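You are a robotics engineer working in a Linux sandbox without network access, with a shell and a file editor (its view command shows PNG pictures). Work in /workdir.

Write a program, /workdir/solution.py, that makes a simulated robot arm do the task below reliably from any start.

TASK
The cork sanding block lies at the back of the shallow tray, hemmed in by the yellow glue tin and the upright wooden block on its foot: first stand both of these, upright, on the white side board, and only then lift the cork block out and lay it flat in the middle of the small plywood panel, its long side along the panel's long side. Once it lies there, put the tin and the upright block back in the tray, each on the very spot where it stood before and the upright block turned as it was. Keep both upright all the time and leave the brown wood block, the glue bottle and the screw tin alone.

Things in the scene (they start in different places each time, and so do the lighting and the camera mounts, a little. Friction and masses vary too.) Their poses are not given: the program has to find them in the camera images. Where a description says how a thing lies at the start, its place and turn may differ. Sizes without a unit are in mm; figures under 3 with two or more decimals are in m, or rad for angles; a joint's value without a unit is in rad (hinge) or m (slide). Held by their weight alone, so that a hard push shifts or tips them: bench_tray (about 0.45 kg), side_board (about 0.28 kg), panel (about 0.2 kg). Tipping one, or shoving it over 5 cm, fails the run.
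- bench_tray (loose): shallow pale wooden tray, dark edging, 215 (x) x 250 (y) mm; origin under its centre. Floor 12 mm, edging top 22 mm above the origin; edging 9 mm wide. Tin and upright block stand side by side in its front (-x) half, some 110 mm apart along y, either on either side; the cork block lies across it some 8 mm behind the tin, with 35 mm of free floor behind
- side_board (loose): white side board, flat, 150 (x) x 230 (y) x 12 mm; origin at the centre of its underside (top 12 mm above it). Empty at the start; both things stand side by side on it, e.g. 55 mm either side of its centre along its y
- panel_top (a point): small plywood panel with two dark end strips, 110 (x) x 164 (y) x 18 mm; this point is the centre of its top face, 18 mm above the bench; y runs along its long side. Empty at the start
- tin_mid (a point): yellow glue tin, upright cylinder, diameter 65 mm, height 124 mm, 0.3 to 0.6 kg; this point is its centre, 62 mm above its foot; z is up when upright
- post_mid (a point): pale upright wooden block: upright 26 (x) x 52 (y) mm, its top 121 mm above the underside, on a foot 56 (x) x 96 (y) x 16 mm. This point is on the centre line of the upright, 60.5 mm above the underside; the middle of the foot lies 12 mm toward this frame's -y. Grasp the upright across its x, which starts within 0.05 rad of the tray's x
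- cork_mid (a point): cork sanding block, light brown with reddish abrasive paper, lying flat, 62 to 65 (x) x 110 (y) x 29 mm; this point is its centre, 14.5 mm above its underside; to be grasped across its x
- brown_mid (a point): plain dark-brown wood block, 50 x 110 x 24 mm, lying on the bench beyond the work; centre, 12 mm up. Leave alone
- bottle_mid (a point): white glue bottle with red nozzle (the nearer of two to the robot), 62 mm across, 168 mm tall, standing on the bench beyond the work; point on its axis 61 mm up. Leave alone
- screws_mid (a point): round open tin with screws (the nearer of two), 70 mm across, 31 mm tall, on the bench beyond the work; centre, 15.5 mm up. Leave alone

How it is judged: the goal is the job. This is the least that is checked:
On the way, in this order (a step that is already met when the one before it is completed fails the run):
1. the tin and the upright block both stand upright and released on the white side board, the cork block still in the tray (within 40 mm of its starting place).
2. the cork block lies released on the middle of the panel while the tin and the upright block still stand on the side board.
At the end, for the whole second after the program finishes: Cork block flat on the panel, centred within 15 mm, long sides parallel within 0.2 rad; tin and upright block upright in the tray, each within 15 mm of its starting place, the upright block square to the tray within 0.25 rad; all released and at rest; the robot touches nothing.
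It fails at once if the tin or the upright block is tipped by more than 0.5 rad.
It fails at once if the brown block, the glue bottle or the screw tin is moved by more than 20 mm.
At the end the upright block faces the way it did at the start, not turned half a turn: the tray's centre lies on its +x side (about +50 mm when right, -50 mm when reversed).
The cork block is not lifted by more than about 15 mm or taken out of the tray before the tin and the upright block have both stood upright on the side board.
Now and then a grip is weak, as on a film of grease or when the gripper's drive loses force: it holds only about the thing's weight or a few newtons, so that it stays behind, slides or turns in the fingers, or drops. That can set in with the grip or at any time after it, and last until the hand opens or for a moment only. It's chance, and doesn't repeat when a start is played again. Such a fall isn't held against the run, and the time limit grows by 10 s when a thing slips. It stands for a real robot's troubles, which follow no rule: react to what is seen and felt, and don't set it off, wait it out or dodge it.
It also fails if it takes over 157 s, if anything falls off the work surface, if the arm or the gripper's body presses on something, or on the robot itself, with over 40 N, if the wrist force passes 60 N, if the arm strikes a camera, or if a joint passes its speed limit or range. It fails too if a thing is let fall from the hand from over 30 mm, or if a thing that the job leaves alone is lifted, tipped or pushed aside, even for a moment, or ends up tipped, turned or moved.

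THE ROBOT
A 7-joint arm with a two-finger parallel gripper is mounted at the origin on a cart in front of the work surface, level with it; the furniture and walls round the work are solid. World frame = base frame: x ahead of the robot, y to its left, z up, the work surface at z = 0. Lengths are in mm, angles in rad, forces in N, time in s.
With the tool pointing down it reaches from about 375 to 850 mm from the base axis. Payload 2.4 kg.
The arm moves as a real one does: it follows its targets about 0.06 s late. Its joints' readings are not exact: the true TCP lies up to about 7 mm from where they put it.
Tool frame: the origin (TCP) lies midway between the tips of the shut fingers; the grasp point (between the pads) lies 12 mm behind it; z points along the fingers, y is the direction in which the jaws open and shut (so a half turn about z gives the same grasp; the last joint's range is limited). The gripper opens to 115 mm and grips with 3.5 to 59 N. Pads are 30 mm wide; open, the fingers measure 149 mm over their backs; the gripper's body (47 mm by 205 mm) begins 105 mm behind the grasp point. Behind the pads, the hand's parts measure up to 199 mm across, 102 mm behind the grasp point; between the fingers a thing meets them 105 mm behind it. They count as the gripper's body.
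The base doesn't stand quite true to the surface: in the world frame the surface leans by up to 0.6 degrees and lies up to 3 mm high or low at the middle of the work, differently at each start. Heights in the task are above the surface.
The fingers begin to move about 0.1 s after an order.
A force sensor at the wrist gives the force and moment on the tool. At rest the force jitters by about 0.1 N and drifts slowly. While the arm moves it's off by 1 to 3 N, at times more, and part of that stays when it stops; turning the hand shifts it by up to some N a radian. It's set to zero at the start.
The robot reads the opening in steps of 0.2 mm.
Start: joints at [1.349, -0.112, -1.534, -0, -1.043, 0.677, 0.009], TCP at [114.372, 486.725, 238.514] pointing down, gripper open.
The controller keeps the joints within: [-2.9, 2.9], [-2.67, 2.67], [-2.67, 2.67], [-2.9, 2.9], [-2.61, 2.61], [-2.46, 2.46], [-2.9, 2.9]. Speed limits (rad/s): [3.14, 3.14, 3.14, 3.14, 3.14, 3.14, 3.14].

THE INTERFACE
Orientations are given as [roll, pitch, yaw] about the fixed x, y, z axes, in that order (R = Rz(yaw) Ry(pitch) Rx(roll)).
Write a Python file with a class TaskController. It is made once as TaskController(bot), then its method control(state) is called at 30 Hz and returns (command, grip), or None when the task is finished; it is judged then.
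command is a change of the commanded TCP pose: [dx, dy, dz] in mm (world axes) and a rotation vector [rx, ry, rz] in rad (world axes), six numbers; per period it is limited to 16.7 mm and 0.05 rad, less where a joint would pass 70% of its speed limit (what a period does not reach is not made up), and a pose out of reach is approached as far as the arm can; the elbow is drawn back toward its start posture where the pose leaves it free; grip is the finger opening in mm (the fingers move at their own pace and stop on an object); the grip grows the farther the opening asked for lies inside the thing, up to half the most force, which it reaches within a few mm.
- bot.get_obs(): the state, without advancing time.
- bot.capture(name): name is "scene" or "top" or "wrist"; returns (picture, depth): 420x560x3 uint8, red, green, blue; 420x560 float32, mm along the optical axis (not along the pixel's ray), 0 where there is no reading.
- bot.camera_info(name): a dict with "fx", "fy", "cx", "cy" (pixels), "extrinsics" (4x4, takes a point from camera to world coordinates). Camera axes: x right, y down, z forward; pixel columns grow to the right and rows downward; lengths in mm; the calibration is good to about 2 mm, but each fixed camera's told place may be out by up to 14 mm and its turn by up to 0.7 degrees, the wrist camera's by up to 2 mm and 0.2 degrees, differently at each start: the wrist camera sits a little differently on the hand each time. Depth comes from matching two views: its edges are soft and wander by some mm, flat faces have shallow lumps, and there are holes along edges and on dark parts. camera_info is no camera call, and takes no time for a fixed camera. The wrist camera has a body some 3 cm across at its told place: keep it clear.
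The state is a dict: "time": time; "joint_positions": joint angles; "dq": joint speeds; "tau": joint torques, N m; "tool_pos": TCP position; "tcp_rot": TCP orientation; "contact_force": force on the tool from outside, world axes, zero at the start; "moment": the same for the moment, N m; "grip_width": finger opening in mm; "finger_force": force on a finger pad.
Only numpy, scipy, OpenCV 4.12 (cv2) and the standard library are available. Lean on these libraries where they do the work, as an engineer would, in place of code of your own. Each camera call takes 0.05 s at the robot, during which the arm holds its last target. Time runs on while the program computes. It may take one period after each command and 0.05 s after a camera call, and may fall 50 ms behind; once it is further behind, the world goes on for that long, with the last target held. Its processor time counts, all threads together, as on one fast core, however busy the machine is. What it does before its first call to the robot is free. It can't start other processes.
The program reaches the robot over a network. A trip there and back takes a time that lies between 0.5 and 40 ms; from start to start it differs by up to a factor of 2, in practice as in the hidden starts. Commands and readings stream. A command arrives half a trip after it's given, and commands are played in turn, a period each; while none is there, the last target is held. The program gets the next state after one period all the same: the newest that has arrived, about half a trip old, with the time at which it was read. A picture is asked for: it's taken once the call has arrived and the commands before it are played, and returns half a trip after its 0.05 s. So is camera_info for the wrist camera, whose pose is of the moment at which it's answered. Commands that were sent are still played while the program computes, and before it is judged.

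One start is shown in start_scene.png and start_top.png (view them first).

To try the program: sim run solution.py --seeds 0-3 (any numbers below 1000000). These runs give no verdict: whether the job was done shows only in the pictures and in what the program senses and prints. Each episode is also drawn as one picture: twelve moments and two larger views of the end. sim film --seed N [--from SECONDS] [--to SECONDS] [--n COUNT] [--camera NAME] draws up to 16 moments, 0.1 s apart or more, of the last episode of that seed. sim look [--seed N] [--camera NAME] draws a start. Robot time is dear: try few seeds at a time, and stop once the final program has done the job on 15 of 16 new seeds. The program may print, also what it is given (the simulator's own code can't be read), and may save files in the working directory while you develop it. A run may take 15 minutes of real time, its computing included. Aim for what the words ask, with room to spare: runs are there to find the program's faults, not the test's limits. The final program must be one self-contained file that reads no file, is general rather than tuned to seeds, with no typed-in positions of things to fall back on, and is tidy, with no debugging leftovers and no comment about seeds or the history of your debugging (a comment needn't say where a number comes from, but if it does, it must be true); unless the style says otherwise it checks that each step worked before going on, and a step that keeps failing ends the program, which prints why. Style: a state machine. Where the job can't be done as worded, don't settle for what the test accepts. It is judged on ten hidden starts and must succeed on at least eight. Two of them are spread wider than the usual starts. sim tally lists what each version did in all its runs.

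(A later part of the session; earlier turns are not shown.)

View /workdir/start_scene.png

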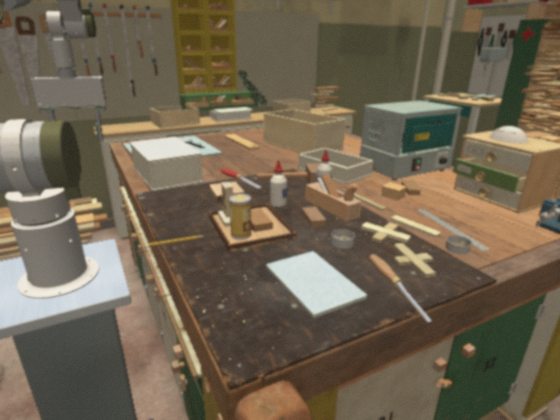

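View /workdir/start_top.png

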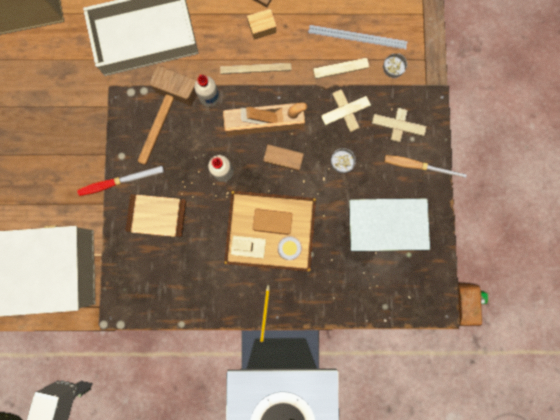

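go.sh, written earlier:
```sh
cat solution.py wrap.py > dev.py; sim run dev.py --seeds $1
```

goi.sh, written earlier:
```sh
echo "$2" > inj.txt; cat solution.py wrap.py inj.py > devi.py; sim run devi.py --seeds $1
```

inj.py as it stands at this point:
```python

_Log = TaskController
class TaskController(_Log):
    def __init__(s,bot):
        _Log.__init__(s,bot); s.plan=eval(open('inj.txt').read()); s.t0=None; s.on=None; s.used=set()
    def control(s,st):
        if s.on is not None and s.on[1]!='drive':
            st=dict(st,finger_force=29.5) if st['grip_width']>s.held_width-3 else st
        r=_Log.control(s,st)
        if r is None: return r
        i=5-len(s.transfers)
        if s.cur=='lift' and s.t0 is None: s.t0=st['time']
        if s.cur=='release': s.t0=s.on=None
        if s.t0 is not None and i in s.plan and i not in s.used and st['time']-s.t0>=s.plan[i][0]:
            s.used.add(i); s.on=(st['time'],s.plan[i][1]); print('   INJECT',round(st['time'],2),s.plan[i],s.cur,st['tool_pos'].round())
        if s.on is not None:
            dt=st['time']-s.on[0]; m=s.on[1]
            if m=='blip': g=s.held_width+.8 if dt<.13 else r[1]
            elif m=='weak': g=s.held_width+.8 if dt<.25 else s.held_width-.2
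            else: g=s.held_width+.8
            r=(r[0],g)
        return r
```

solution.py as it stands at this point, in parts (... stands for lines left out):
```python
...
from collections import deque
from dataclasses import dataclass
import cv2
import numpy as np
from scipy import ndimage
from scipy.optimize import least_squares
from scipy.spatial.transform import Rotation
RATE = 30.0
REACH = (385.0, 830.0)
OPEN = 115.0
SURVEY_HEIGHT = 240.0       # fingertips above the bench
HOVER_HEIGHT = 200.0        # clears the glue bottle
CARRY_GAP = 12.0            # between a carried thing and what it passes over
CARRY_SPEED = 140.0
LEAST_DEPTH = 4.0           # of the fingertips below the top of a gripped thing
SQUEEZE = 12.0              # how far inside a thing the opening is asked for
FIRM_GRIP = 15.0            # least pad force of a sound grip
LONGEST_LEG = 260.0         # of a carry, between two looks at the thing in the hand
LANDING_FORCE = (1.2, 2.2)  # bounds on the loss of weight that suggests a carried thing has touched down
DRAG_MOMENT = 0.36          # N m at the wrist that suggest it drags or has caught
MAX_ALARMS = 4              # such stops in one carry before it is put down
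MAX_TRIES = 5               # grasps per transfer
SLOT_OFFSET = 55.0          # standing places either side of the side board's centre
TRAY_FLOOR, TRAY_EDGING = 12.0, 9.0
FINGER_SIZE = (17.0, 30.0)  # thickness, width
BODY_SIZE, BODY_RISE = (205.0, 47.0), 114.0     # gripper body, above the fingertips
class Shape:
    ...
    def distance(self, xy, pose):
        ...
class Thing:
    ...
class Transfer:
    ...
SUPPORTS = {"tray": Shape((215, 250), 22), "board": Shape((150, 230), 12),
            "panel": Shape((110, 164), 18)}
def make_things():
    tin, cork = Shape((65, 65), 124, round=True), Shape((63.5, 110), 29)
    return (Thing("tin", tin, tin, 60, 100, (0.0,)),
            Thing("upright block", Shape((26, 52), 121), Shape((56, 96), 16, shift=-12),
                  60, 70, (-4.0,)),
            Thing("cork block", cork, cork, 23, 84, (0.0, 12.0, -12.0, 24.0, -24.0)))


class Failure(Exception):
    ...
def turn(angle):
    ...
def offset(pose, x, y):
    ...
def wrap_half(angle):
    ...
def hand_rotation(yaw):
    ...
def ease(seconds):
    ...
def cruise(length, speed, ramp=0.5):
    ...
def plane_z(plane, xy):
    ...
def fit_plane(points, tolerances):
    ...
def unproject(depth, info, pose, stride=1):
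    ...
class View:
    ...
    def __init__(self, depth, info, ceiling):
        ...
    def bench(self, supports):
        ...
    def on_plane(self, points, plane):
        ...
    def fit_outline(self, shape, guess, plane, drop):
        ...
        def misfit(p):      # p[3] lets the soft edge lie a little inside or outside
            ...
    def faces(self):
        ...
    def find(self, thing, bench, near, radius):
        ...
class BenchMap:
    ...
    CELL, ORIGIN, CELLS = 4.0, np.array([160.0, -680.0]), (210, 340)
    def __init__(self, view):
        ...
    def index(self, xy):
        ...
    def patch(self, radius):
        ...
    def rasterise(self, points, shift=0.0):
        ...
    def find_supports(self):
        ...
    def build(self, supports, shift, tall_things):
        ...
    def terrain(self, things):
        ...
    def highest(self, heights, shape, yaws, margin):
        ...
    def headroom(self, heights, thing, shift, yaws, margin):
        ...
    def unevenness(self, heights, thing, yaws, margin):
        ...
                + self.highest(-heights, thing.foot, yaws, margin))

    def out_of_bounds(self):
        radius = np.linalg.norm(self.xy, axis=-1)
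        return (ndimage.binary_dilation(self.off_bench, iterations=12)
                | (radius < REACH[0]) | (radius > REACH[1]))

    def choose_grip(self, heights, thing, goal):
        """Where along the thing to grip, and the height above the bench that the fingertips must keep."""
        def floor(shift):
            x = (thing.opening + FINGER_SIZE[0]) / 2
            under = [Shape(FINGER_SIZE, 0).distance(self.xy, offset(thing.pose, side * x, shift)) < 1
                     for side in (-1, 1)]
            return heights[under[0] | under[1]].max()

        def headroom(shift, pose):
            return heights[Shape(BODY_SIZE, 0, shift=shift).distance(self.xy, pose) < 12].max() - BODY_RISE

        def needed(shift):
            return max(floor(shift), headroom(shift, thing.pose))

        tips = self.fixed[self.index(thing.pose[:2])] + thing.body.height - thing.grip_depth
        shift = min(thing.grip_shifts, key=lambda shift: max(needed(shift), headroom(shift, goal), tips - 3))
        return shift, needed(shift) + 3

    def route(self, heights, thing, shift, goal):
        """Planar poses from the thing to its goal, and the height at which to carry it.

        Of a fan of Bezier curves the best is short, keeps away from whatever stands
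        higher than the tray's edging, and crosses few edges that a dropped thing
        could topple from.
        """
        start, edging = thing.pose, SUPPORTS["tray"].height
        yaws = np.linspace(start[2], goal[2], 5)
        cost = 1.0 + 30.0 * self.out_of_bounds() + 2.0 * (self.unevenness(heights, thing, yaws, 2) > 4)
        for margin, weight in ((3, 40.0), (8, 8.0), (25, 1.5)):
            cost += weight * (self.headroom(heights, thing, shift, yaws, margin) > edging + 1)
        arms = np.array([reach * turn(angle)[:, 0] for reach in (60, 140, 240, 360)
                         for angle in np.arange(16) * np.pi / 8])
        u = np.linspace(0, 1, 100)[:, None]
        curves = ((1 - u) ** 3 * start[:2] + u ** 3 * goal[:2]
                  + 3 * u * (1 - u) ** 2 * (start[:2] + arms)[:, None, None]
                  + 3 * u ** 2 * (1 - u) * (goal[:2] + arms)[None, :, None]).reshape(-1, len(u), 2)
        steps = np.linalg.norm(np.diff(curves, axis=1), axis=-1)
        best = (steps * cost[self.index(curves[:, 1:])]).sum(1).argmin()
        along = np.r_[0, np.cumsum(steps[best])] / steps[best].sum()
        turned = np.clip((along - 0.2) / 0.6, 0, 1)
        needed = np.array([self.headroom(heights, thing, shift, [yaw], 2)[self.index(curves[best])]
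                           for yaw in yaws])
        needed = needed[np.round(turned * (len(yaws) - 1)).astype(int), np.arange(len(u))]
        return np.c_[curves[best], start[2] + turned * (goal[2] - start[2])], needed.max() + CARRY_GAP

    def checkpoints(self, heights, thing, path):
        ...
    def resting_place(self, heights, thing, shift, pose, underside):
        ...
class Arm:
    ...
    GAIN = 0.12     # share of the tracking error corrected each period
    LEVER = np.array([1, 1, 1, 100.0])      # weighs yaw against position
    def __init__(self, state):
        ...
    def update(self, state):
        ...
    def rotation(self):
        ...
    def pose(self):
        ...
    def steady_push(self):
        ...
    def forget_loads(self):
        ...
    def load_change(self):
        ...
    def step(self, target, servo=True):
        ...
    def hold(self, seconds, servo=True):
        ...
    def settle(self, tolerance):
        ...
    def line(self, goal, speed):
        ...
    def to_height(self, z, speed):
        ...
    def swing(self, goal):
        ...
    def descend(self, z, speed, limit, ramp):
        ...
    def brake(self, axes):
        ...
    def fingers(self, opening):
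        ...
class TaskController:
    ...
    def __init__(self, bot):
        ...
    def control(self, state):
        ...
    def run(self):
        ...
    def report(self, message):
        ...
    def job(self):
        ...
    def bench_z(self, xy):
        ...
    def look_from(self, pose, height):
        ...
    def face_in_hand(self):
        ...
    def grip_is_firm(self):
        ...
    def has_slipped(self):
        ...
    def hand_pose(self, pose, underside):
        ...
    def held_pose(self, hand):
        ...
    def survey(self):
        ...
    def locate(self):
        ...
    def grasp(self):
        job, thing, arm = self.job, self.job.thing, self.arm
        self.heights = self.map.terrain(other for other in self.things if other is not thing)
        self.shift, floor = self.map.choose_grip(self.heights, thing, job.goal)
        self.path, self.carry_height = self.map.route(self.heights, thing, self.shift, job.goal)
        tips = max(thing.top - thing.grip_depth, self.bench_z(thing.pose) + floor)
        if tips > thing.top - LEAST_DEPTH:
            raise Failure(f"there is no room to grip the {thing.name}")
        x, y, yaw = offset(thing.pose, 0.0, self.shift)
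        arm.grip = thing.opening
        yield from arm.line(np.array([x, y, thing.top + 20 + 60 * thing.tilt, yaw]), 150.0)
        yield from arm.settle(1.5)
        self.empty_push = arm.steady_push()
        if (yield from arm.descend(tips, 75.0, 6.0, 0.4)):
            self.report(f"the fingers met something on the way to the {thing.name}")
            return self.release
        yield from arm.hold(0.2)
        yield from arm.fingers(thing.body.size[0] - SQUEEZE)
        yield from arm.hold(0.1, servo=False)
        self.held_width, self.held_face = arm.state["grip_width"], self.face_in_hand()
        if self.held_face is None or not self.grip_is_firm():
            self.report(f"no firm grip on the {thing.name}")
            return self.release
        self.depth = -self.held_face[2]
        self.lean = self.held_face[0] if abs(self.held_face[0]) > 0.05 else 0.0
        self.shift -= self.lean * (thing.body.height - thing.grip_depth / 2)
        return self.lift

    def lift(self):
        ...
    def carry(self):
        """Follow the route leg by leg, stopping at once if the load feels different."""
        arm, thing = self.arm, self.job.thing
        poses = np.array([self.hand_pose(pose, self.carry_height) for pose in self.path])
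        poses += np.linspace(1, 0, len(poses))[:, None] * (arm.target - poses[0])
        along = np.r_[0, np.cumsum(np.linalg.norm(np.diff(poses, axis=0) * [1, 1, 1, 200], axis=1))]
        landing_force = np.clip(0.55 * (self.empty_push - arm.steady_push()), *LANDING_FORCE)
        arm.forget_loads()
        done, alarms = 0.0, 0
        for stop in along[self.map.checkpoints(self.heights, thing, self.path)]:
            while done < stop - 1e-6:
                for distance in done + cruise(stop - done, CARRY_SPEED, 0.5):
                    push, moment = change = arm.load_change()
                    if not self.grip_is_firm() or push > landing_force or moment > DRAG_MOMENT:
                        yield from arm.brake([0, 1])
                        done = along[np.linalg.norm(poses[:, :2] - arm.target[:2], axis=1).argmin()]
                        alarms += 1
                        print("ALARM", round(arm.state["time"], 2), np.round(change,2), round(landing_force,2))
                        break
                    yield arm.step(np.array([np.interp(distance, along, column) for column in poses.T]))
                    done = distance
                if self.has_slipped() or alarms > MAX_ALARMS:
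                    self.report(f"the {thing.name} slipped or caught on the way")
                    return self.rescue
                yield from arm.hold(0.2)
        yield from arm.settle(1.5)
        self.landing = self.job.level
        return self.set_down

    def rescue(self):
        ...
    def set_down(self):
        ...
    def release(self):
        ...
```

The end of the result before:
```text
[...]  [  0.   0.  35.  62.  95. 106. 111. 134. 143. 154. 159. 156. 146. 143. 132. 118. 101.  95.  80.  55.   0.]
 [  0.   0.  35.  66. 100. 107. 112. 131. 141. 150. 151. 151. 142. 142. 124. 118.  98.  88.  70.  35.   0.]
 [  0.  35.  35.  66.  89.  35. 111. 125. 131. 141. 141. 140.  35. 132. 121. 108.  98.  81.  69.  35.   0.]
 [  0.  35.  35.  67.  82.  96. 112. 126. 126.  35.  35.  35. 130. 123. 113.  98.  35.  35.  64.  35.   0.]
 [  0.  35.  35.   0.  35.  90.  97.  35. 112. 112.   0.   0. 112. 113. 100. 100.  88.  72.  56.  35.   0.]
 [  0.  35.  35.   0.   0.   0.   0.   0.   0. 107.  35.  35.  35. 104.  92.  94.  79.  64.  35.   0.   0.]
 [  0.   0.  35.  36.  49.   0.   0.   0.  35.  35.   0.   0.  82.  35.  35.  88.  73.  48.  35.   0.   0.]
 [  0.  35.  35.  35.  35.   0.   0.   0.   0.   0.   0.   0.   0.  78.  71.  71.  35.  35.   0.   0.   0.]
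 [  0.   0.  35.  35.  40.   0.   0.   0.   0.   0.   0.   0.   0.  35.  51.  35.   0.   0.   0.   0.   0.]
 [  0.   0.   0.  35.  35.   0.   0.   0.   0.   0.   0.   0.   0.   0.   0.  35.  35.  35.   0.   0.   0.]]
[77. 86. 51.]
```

```bash
cd /workdir; python3 - <<'E'
s=open('solution.py').read()
def rep(a,b):
    global s
    assert s.count(a)==1,a
    s=s.replace(a,b)
def block(a,b,new):
    global s
    i=s.index(a);j=s.index(b,i);s=s[:i]+new+s[j:]
block("    def choose_grip(","    def route(",'''    def choose_grip(self, heights, thing, goal, goal_level):
        """Where along the thing to grip, and the height above the bench that the fingertips must keep."""
        def under_fingers(shift):
            x = (thing.opening + FINGER_SIZE[0]) / 2
            left, right = (Shape(FINGER_SIZE, 0).distance(self.xy, offset(thing.pose, side * x, shift)) < 1
                           for side in (-1, 1))
            return heights[left | right].max()

        def under_body(shift, pose, margin):
            return heights[Shape(BODY_SIZE, 0, shift=shift).distance(self.xy, pose) < margin].max() - BODY_RISE

        def obstruction(shift):
            return max(under_fingers(shift), under_body(shift, thing.pose, 14),
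                       under_body(shift, goal, 14), self.fixed[self.index(thing.pose[:2])] + tips - 3)

        tips = thing.body.height - thing.grip_depth
        shift = min(thing.grip_shifts, key=obstruction)
        if under_body(shift, goal, 2) > goal_level + tips:
            raise Failure(f"there is no room for the hand where the {thing.name} should go")
        return shift, max(under_fingers(shift), under_body(shift, thing.pose, 3)) + 3

''')
rep("choose_grip(self.heights, thing, job.goal)","choose_grip(self.heights, thing, job.goal, job.level)")
rep("(0.0, 12.0, -12.0, 24.0, -24.0)","(0, 12, -12, 24, -24, 36, -36)")
rep("push, moment = change = arm","push, moment = arm")
i=s.index('                        print("ALARM"');s=s[:i]+s[s.index('\n',i)+1:]
open('solution.py','w').write(s)
w=open('wrap.py').read()
w+='''
_brake=Arm.brake
def _b(s,axes):
    if len(axes)==2: print('   ALARM',round(s.state['time'],2),np.round(s.load_change(),2),'ff',round(s.state['finger_force'],1),'w',round(s.state['grip_width'],1))
    return _brake(s,axes)
Arm.brake=_b
'''
open('wrap.py','w').write(w)
E
for s in 100 103 111 124; do bash go.sh $s-$s; done
```

```text
seed 100: ran (88.56 s, 2.15 s of it while the program computed)
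  peaks (forces smoothed over 0.04 s; joint_speed as a share of its limit): {'wrist_N': 5.69, 'joint_speed': 0.26}
  printed:
          grasp tin [496.19  41.62  -0.14] top 135.6 tilt 0.003 w 64.63499999999999 ff 29.5 ch 34.0 sh 0.0 face [ -0.01  -0.01 -58.63]
          down dz -0.9 depth 58.5 F [-1.1 -0.   1.6]
      22.5 s  tin in place, 0.7 mm from its goal
          grasp upright block [481.93 -51.44  -0.08] top 134.7 tilt 0.003 w 25.884999999999998 ff 29.3 ch 34.0 sh -4.0 face [ -0.01   0.   -57.96]
          down dz 0.9 depth 57.8 F [-0.2 -0.1  0.9]
      39.4 s  upright block in place, 1.5 mm from its goal
          grasp cork block [562.22 -28.56  -0.11] top 41.9 tilt 0.003 w 61.690000000000005 ff 29.5 ch 34.0 sh 0.0 face [ -0.01  -0.02 -23.16]
          down dz -0.5 depth 23.1 F [-0.7 -0.3  4.4]
      53.1 s  cork block in place, 1.3 mm from its goal
          grasp upright block [550.68 292.31   0.11] top 134.5 tilt 0.002 w 25.884999999999998 ff 29.3 ch 34.0 sh -4.0 face [ -0.01  -0.01 -59.73]
          down dz 0.7 depth 59.7 F [-1.3 -0.2  3.6]
      70.7 s  upright block in place, 0.9 mm from its goal
          grasp tin [540.68 388.68   0.11] top 135.1 tilt 0.006 w 64.63499999999999 ff 29.5 ch 34.0 sh 0.0 face [ -0.02  -0.01 -61.04]
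          down dz -1.3 depth 61.1 F [-0.6 -0.2  0.7]
      87.1 s  tin in place, 1.1 mm from its goal
      87.1 s  job done
    saved 5
seed 100 drawn, picture: /workdir/pics/film_61_100.png
1 run
seed 103: ran (92.28 s, 2.08 s of it while the program computed)
  peaks (forces smoothed over 0.04 s; joint_speed as a share of its limit): {'wrist_N': 7.2, 'joint_speed': 0.31}
  printed:
          grasp upright block [555.67  47.26   0.07] top 134.2 tilt 0.004 w 25.884999999999998 ff 29.5 ch 34.0 sh -4.0 face [ -0.    -0.02 -59.94]
          down dz -0.4 depth 60.0 F [-1.2  0.6  4.1]
      24.5 s  upright block in place, 1.0 mm from its goal
          grasp tin [563.18 -67.89   0.1 ] top 135.3 tilt 0.006 w 64.47999999999999 ff 29.5 ch 34.0 sh 0.0 face [ -0.  -0. -59.]
          down dz -1.5 depth 59.0 F [-0.4  1.  -1.5]
      41.8 s  tin in place, 1.1 mm from its goal
          grasp cork block [639.38 -13.93   0.06] top 41.9 tilt 0.006 w 61.690000000000005 ff 29.5 ch 34.0 sh 0.0 face [ -0.    -0.   -23.49]
          down dz 0.2 depth 23.5 F [-0.9  0.3  2.8]
      56.0 s  cork block in place, 1.6 mm from its goal
          grasp tin [383.97 331.36   0.04] top 133.9 tilt 0.012 w 64.47999999999999 ff 29.5 ch 34.0 sh 0.0 face [ -0.01   0.   -59.58]
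          down dz -0.7 depth 59.5 F [-0.2  0.2 -2.3]
      73.8 s  tin in place, 0.3 mm from its goal
          grasp upright block [379.97 452.36   0.05] top 132.9 tilt 0.009 w 25.884999999999998 ff 29.5 ch 34.0 sh -4.0 face [ -0.01  -0.   -58.37]
       ALARM 81.39 [1.33 0.15] ff 29.5 w 25.9
          down dz 0.7 depth 58.3 F [-0.5  0.   3.6]
      90.8 s  upright block in place, 0.6 mm from its goal
      90.8 s  job done
    saved 6
seed 103 drawn, picture: /workdir/pics/film_62_103.png
1 run
seed 111: ran (92.12 s, 2.35 s of it while the program computed)
  peaks (forces smoothed over 0.04 s; joint_speed as a share of its limit): {'wrist_N': 10.01, 'joint_speed': 0.29}
  printed:
          grasp upright block [526.48  -5.33   0.04] top 135.0 tilt 0.002 w 25.884999999999998 ff 29.4 ch 34.0 sh -4.0 face [ -0.01  -0.02 -60.23]
          down dz 0.9 depth 60.2 F [-0.3  0.3  2.3]
      22.5 s  upright block in place, 0.7 mm from its goal
          grasp tin [ 534.23 -135.55    0.05] top 136.0 tilt 0.002 w 64.63499999999999 ff 29.5 ch 34.0 sh 0.0 face [ -0.01  -0.01 -59.25]
       ALARM 29.66 [0.14 0.42] ff 29.5 w 64.6
       ALARM 32.75 [-0.08  0.44] ff 29.5 w 64.6
          down dz -0.1 depth 59.2 F [-1.3  0.4  0.1]
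      38.2 s  tin in place, 0.7 mm from its goal
      43.6 s  no firm grip on the cork block
          grasp cork block [608.94 -74.41   0.07] top 42.2 tilt 0.001 w 61.845 ff 9.5 ch 34.0 sh 0 face [ -0.    -0.   -24.13]
          grasp cork block [608.   -73.87   0.08] top 42.1 tilt 0.001 w 61.690000000000005 ff 29.5 ch 34.0 sh 0.0 face [  0.    -0.01 -22.73]
          down dz 0.5 depth 22.8 F [-0.7  0.3  5.9]
      59.7 s  cork block in place, 2.0 mm from its goal
          grasp tin [505.48 182.53   0.14] top 135.5 tilt 0.003 w 64.63499999999999 ff 29.5 ch 34.0 sh 0.0 face [ -0.    -0.01 -59.3 ]
          down dz 0.3 depth 59.3 F [-0.8  0.  -0.1]
      75.8 s  tin in place, 1.2 mm from its goal
          grasp upright block [487.94 303.45   0.14] top 134.3 tilt 0.004 w 25.884999999999998 ff 29.5 ch 34.0 sh -4.0 face [ -0.01  -0.01 -58.7 ]
          down dz 1.5 depth 58.7 F [-0.8 -0.2  3.9]
      90.6 s  upright block in place, 2.0 mm from its goal
      90.6 s  job done
    saved 7
seed 111 drawn, picture: /workdir/pics/film_63_111.png
1 run
seed 124: ran (102.65 s, 2.17 s of it while the program computed)
  peaks (forces smoothed over 0.04 s; joint_speed as a share of its limit): {'wrist_N': 6.55, 'joint_speed': 0.25}
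  printed:
          grasp tin [ 346.3  -322.99    0.07] top 134.8 tilt 0.009 w 64.63499999999999 ff 29.4 ch 34.0 sh 0.0 face [  0.01  -0.01 -61.95]
          down dz 0.9 depth 61.9 F [-1.1  0.9 -1.2]
      26.1 s  tin in place, 0.6 mm from its goal
          grasp upright block [ 350.77 -424.53    0.06] top 133.8 tilt 0.004 w 25.884999999999998 ff 29.3 ch 34.0 sh -4.0 face [  0.01  -0.01 -61.84]
          down dz 3.2 depth 61.8 F [-0.9  0.7  2.9]
      46.7 s  upright block in place, 0.9 mm from its goal
          grasp cork block [ 425.8  -377.62    0.06] top 41.0 tilt 0.005 w 61.690000000000005 ff 29.4 ch 34.0 sh 0.0 face [  0.01  -0.02 -24.29]
          down dz 1.6 depth 24.2 F [-0.9  0.6  2.8]
      61.7 s  cork block in place, 1.0 mm from its goal
          grasp upright block [527.1  245.45   0.01] top 135.5 tilt 0.003 w 25.884999999999998 ff 29.3 ch 34.0 sh -4.0 face [ -0.    -0.01 -59.03]
          down dz 1.7 depth 59.0 F [-1.   0.7  2.9]
      80.7 s  upright block in place, 0.7 mm from its goal
          grasp tin [523.92 344.37   0.03] top 136.4 tilt 0.004 w 64.63499999999999 ff 29.5 ch 34.0 sh 0.0 face [  0.    -0.02 -61.98]
          down dz -0.2 depth 62.0 F [-1.   0.4  0.3]
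     101.2 s  tin in place, 0.8 mm from its goal
     101.2 s  job done
    saved 8
seed 124 drawn, picture: /workdir/pics/film_64_124.png
1 run
```

```bash
cd /workdir; python3 - <<'E'
import pickle
for l in pickle.load(open('data/r7.pkl','rb'))['log']:
    s=l[0]
    if 42.9<s['time']<44: print(round(s['time'],2),l[1],round(s['grip_width'],1),round(s['finger_force'],1),s['contact_force'].round(1))
E
python3 plot.py 6
```

View /workdir/m.png

View /workdir/pics/film_62_103.png

```text
42.91 grasp 84.0 0.0 [-0.2 -0.2  0.8]
42.94 grasp 84.0 0.0 [0.1 0.1 1. ]
42.98 grasp 84.0 0.0 [-0.4  0.1  0.6]
43.01 grasp 84.0 0.0 [-0.8  0.   0.4]
43.04 grasp 84.0 0.0 [-0.8 -0.1 -0.1]
43.08 grasp 84.0 0.0 [-0.4 -0.1 -0. ]
43.11 grasp 84.0 0.0 [-0.4  0.1  0.4]
43.14 grasp 84.0 0.0 [-0.3 -0.   0.6]
43.17 grasp 83.1 0.0 [0.4 0.  0.7]
43.21 grasp 80.6 0.0 [0.1 0.1 0.3]
43.24 grasp 77.2 0.0 [-0.1  0.1  0.4]
43.27 grasp 73.5 0.0 [0.  0.1 0.5]
43.31 grasp 69.6 0.0 [0.1 0.1 0.5]
43.34 grasp 65.6 0.0 [ 0.2 -0.1  0.5]
43.38 grasp 61.8 30.1 [-0.3  0.1  3.5]
43.41 grasp 61.7 29.5 [ 0.  -0.2  1.6]
43.44 grasp 61.7 29.5 [ 0.  -0.2  1. ]
43.48 grasp 61.7 29.5 [ 0.1 -0.3  1. ]
43.51 grasp 61.7 29.5 [ 0.1 -0.4  1. ]
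43.54 grasp 61.7 22.1 [-0.1 -0.5  0.3]
43.58 grasp 61.8 11.2 [-0.  -0.4  0.9]
43.61 release 61.8 9.5 [ 0.  -0.4  0.8]
43.7 release 61.8 9.0 [ 0.1 -0.1  0.8]
43.73 release 61.8 9.0 [0.3 0.  0.9]
43.77 release 61.8 9.0 [ 0.3 -0.2  0.8]
43.8 release 62.8 0.0 [0.1 0.3 0.5]
43.83 release 65.3 0.0 [-0.7 -0.1  0.2]
43.87 release 68.7 0.0 [-0.5  0.4 -0.1]
43.9 release 72.4 0.0 [-0.1  0.2  0.1]
43.93 release 76.4 0.0 [-0.3  0.3  0.1]
43.97 release 80.0 0.0 [0.  0.2 0.1]
```

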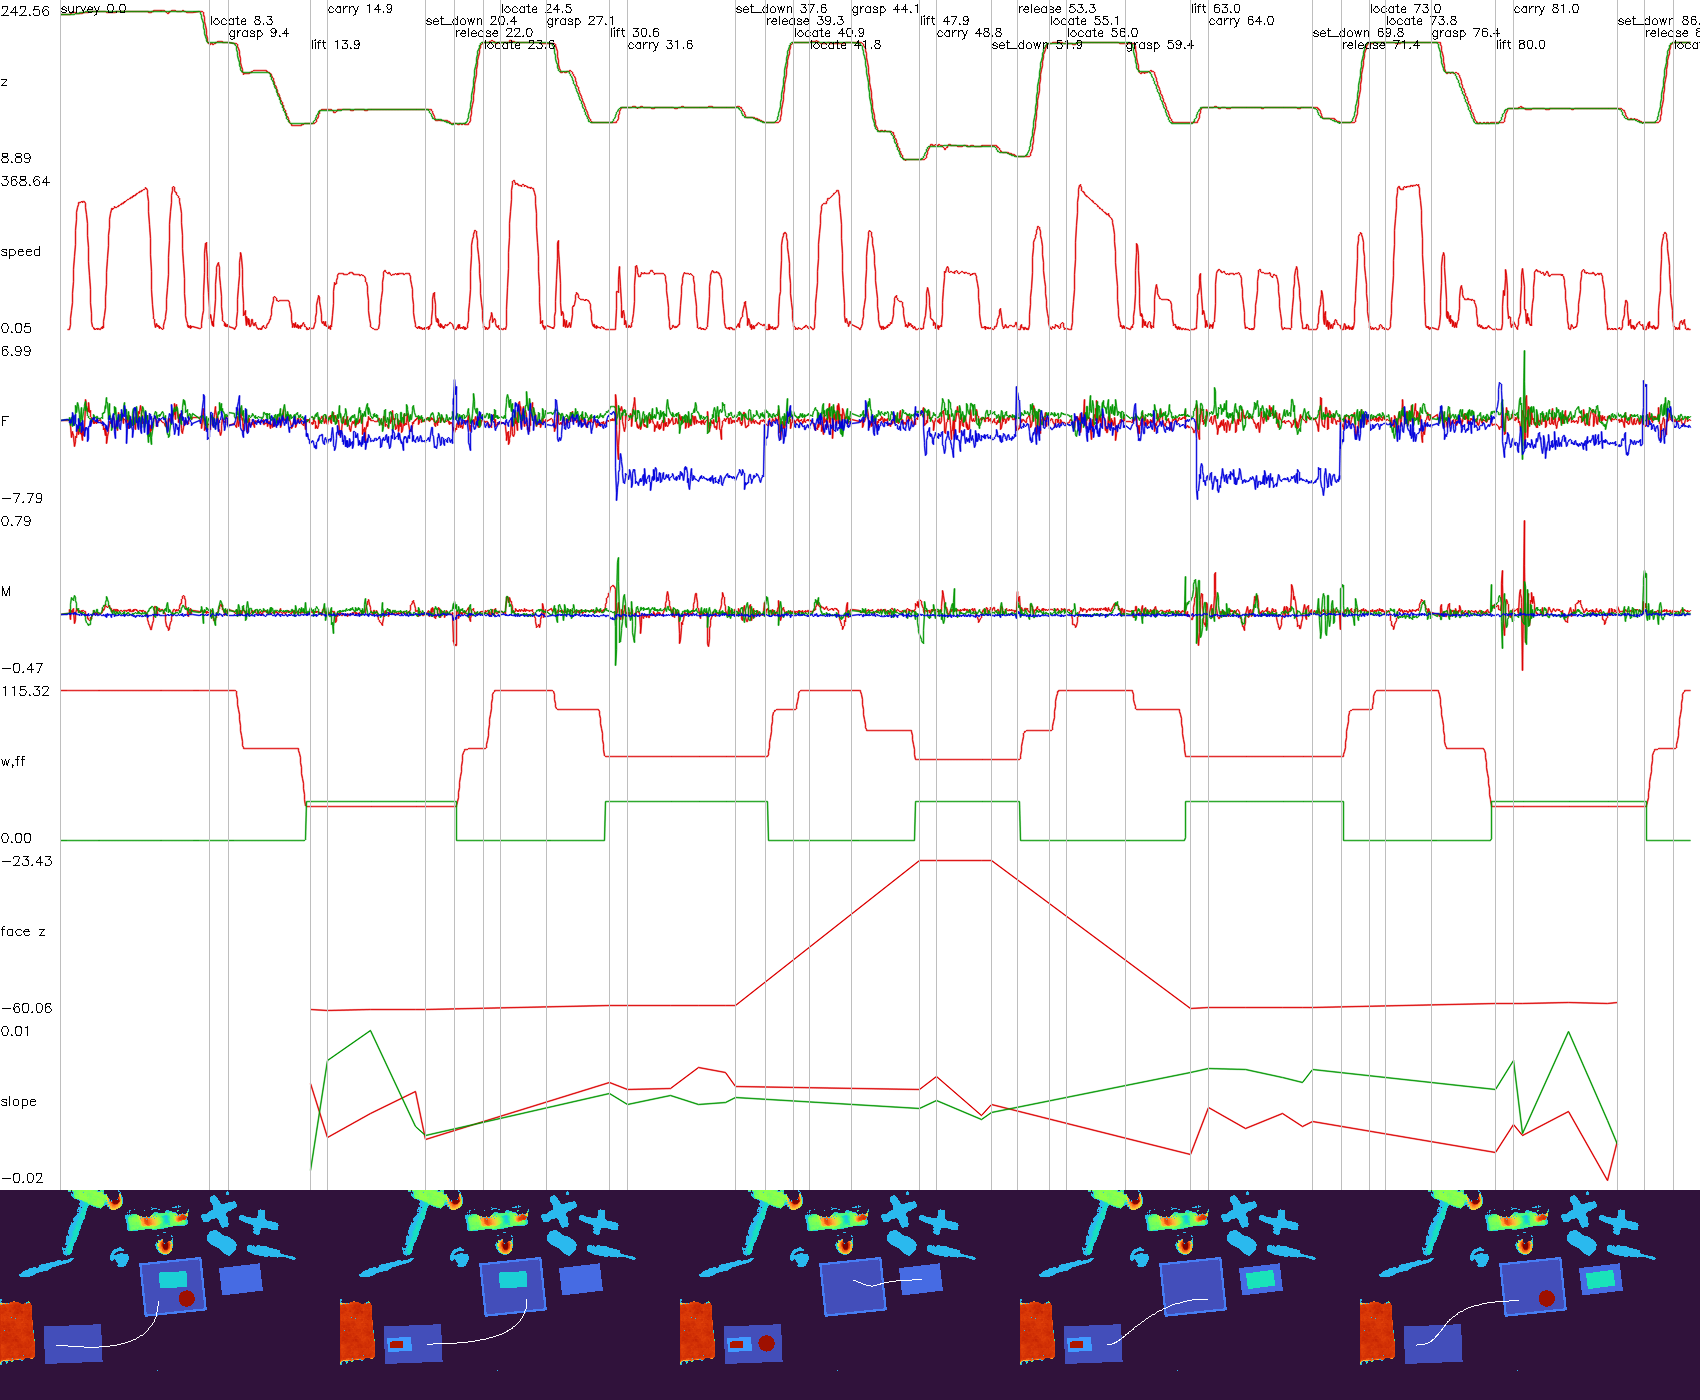

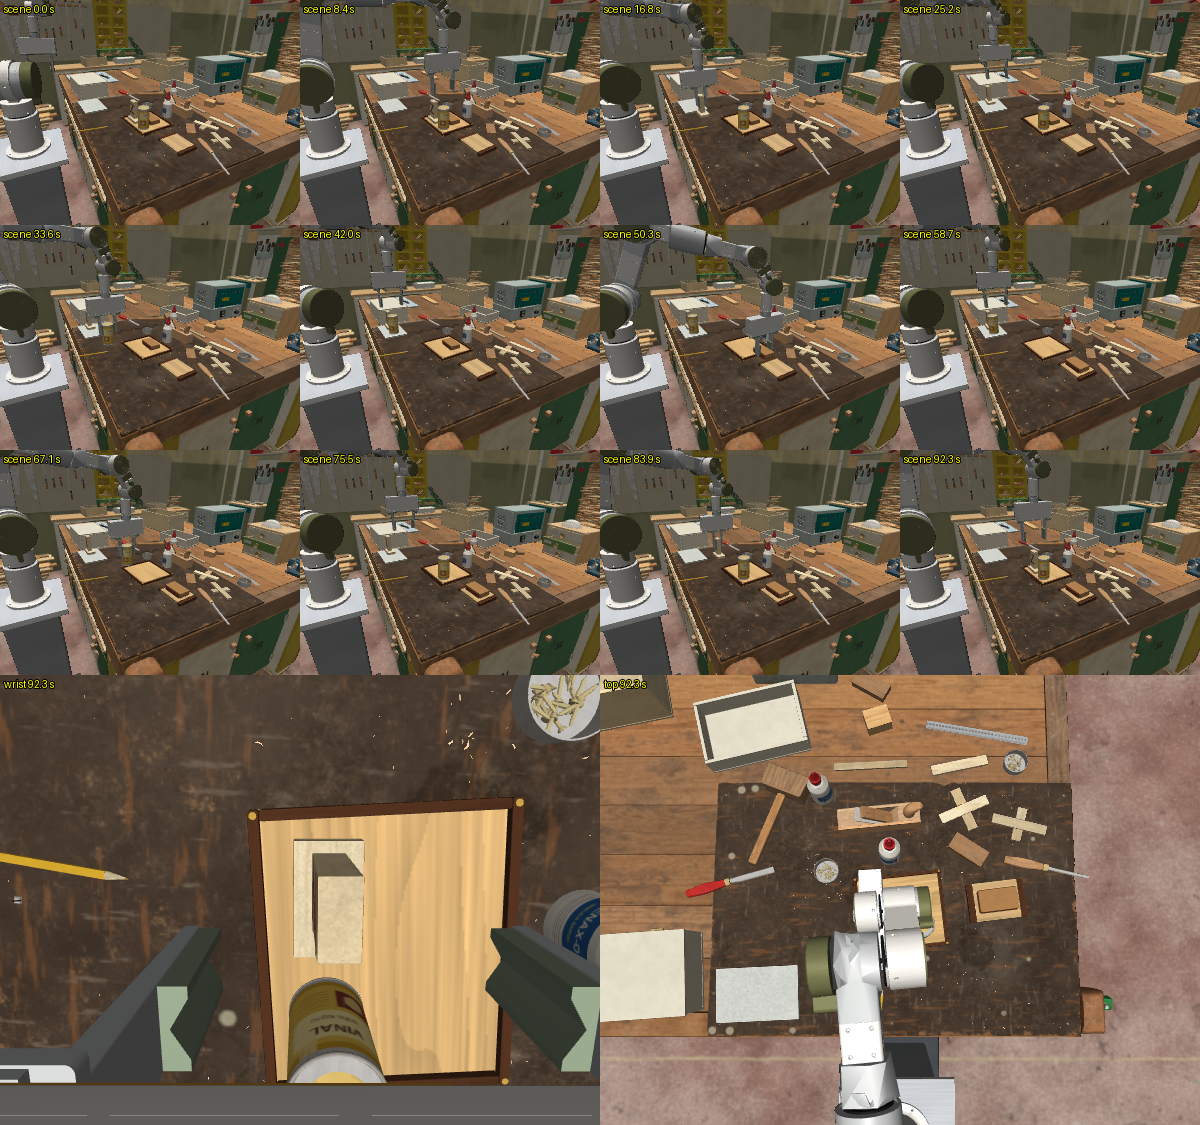

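```bash
cd /workdir; python3 - <<'E'
s=open('solution.py').read()
def rep(a,b):
    global s
    assert s.count(a)==1,a
    s=s.replace(a,b)
rep('''        steps = np.linalg.norm(np.diff(curves, axis=1), axis=-1)
        best = (steps * cost[self.index(curves[:, 1:])]).sum(1).argmin()
''','''        moves = np.diff(curves, axis=1) @ [1, 1j]
        steps = np.abs(moves)
        bending = np.angle(moves[:, 1:] * moves[:, :-1].conj()) ** 2 / np.maximum(steps[:, 1:], 0.1)
        best = ((steps * cost[self.index(curves[:, 1:])]).sum(1) + 1000 * bending.sum(1)).argmin()
''')
rep("the best is short, keeps away from whatever stands\n        higher than the tray's edging, and crosses few edges that a dropped thing\n        could topple from.","the best is short and smooth, keeps away from\n        whatever stands higher than the tray's edging, and crosses few edges that a\n        dropped thing could topple from.")
rep("for reach in (60, 140, 240, 360)","for reach in (20, 60, 140, 240, 360)")
open('solution.py','w').write(s)
w=open('inj.py').read()
w=w.replace("st['time']-s.t0>=s.plan[i][0]:","s.trig(st,s.plan[i][0]):")
w=w.replace("    def control(s,st):","""    def trig(s,st,c):
        if not isinstance(c,str): return st['time']-s.t0>=c
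        p=s.held_pose(s.arm.pose())[:2]; k=np.linalg.norm(s.path[:,:2]-p,axis=1).argmin()
        g=s.map.fixed[s.map.index(s.path[:,:2])]; rim=np.flatnonzero(g==22)
        al=np.r_[0,np.cumsum(np.linalg.norm(np.diff(s.path[:,:2],axis=0),axis=1))]
        return len(rim) and s.cur=='carry' and al[k]>=al[rim[0]]+float(c)
    def control(s,st):""")
open('inj.py','w').write(w)
E
bash goi.sh 6-6 "{0:('0','weak'),1:('0','weak'),2:('70','free'),3:('-30','weak'),4:('-30','weak')}"; bash goi.sh 11-11 "{0:('-20','weak'),1:('15','weak'),2:('0','free'),3:('-110','weak'),4:('-110','weak')}"
```

```text
seed 6: ran (24.67 s, 0.9 s of it while the program computed)
  peaks (forces smoothed over 0.04 s; joint_speed as a share of its limit): {'wrist_N': 6.14, 'joint_speed': 0.27}
  printed:
          grasp tin [580.06  77.23  -0.04] top 136.3 tilt 0.004 w 64.63499999999999 ff 29.4 ch 34.0 sh 0.0 face [ -0.01  -0.02 -58.21]
       INJECT 14.99 ('0', 'weak') carry [559. 140.  97.]
       ALARM 15.22 [3.   0.09] ff 29.5 w 65.4
      15.3 s  the tin slipped or caught on the way
          down dz -65.4 depth 0.0 F [-0.7 -0.2 -0.3]
      23.3 s  giving up in locate: the tin is lost or has fallen over
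    saved 9
seed 6 drawn, picture: /workdir/pics/film_65_6.png
1 run
seed 11: ran (136.07 s, 3.39 s of it while the program computed)
  peaks (forces smoothed over 0.04 s; joint_speed as a share of its limit): {'wrist_N': 6.79, 'joint_speed': 0.23}
  printed:
          grasp upright block [475.96 240.99  -0.1 ] top 134.5 tilt 0.003 w 25.884999999999998 ff 29.5 ch 34.0 sh -4.0 face [ -0.02   0.01 -59.78]
       INJECT 17.04 ('-20', 'weak') carry [457. 180.  85.]
       ALARM 17.31 [1.37 0.01] ff 29.5 w 26.7
      17.4 s  the upright block slipped or caught on the way
          down dz -4.8 depth 44.3 F [0.3 0.3 3.1]
          grasp upright block [438.99  94.11  -0.09] top 122.6 tilt 0.004 w 25.884999999999998 ff 29.5 ch 24.0 sh -4.0 face [ -0.01   0.01 -59.33]
          down dz 0.9 depth 59.3 F [-1.1 -0.6  3.2]
      34.7 s  upright block in place, 0.9 mm from its goal
          grasp tin [488.65 330.09  -0.14] top 135.2 tilt 0.008 w 64.47999999999999 ff 29.5 ch 34.0 sh 0.0 face [ -0.02   0.   -58.88]
       INJECT 43.42 ('15', 'weak') carry [469. 142.  89.]
       ALARM 43.65 [4.35 0.03] ff 29.5 w 65.3
      43.7 s  the tin slipped or caught on the way
          down dz -0.7 depth 23.7 F [ 0.3 -2.   2.8]
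          grasp tin [477.75 110.04  -0.13] top 123.6 tilt 0.008 w 64.47999999999999 ff 29.5 ch 24.0 sh 0.0 face [ -0.01   0.   -58.75]
          down dz -0.5 depth 58.7 F [-0.6 -0.3 -0.3]
      58.1 s  tin in place, 2.4 mm from its goal
          grasp cork block [559.66 267.27  -0.14] top 41.5 tilt 0.009 w 61.690000000000005 ff 29.5 ch 34.0 sh 0.0 face [ -0.01   0.   -23.38]
       INJECT 65.91 ('0', 'free') carry [511. 156.  29.]
      67.1 s  the cork block slipped or caught on the way
          down dz -4.4 depth 0.0 F [-0.2 -0.4 -0.2]
          grasp cork block [496.08 117.7   -0.16] top 42.3 tilt 0.248 w 61.690000000000005 ff 29.5 ch 34.0 sh -4.466468648952241 face [  0.26  -0.   -24.14]
          down dz -0.5 depth 24.1 F [-0.8  0.6  3.2]
      87.7 s  cork block in place, 4.0 mm from its goal
          grasp tin [601.81 -53.07  -0.11] top 135.5 tilt 0.005 w 64.47999999999999 ff 29.5 ch 34.0 sh 0.0 face [ -0.    -0.   -59.52]
       INJECT 95.35 ('-110', 'weak') carry [597.  39.  89.]
       ALARM 95.55 [2.22 0.04] ff 29.5 w 65.3
      95.6 s  the tin slipped or caught on the way
          down dz -0.8 depth 24.4 F [-1.4  1.3  4.4]
          grasp tin [589.23  69.38  -0.12] top 123.5 tilt 0.009 w 64.47999999999999 ff 29.5 ch 34.0 sh 0.0 face [ -0.    -0.   -58.99]
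          down dz -0.7 depth 59.0 F [-0.3 -0.3 -0.3]
     111.0 s  tin in place, 1.8 mm from its goal
          grasp upright block [ 591.93 -149.44   -0.12] top 134.5 tilt 0.003 w 25.884999999999998 ff 29.5 ch 34.0 sh -4.0 face [ -0.    -0.   -58.42]
       INJECT 120.01 ('-110', 'weak') carry [473.  51.  87.]
       ALARM 120.31 [1.29 0.03] ff 29.5 w 26.7
     120.4 s  the upright block slipped or caught on the way
          down dz 1.0 depth 25.4 F [-1.7 -0.4  6.9]
          grasp upright block [464.17  75.79  -0.08] top 122.5 tilt 0.004 w 25.884999999999998 ff 29.4 ch 34.0 sh -4.0 face [ -0.01   0.   -58.51]
          down dz 0.7 depth 58.5 F [-1.6 -0.6  7.2]
     134.5 s  upright block in place, 2.1 mm from its goal
     134.5 s  job done
    saved 10
seed 11 drawn, picture: /workdir/pics/film_66_11.png
1 run
```

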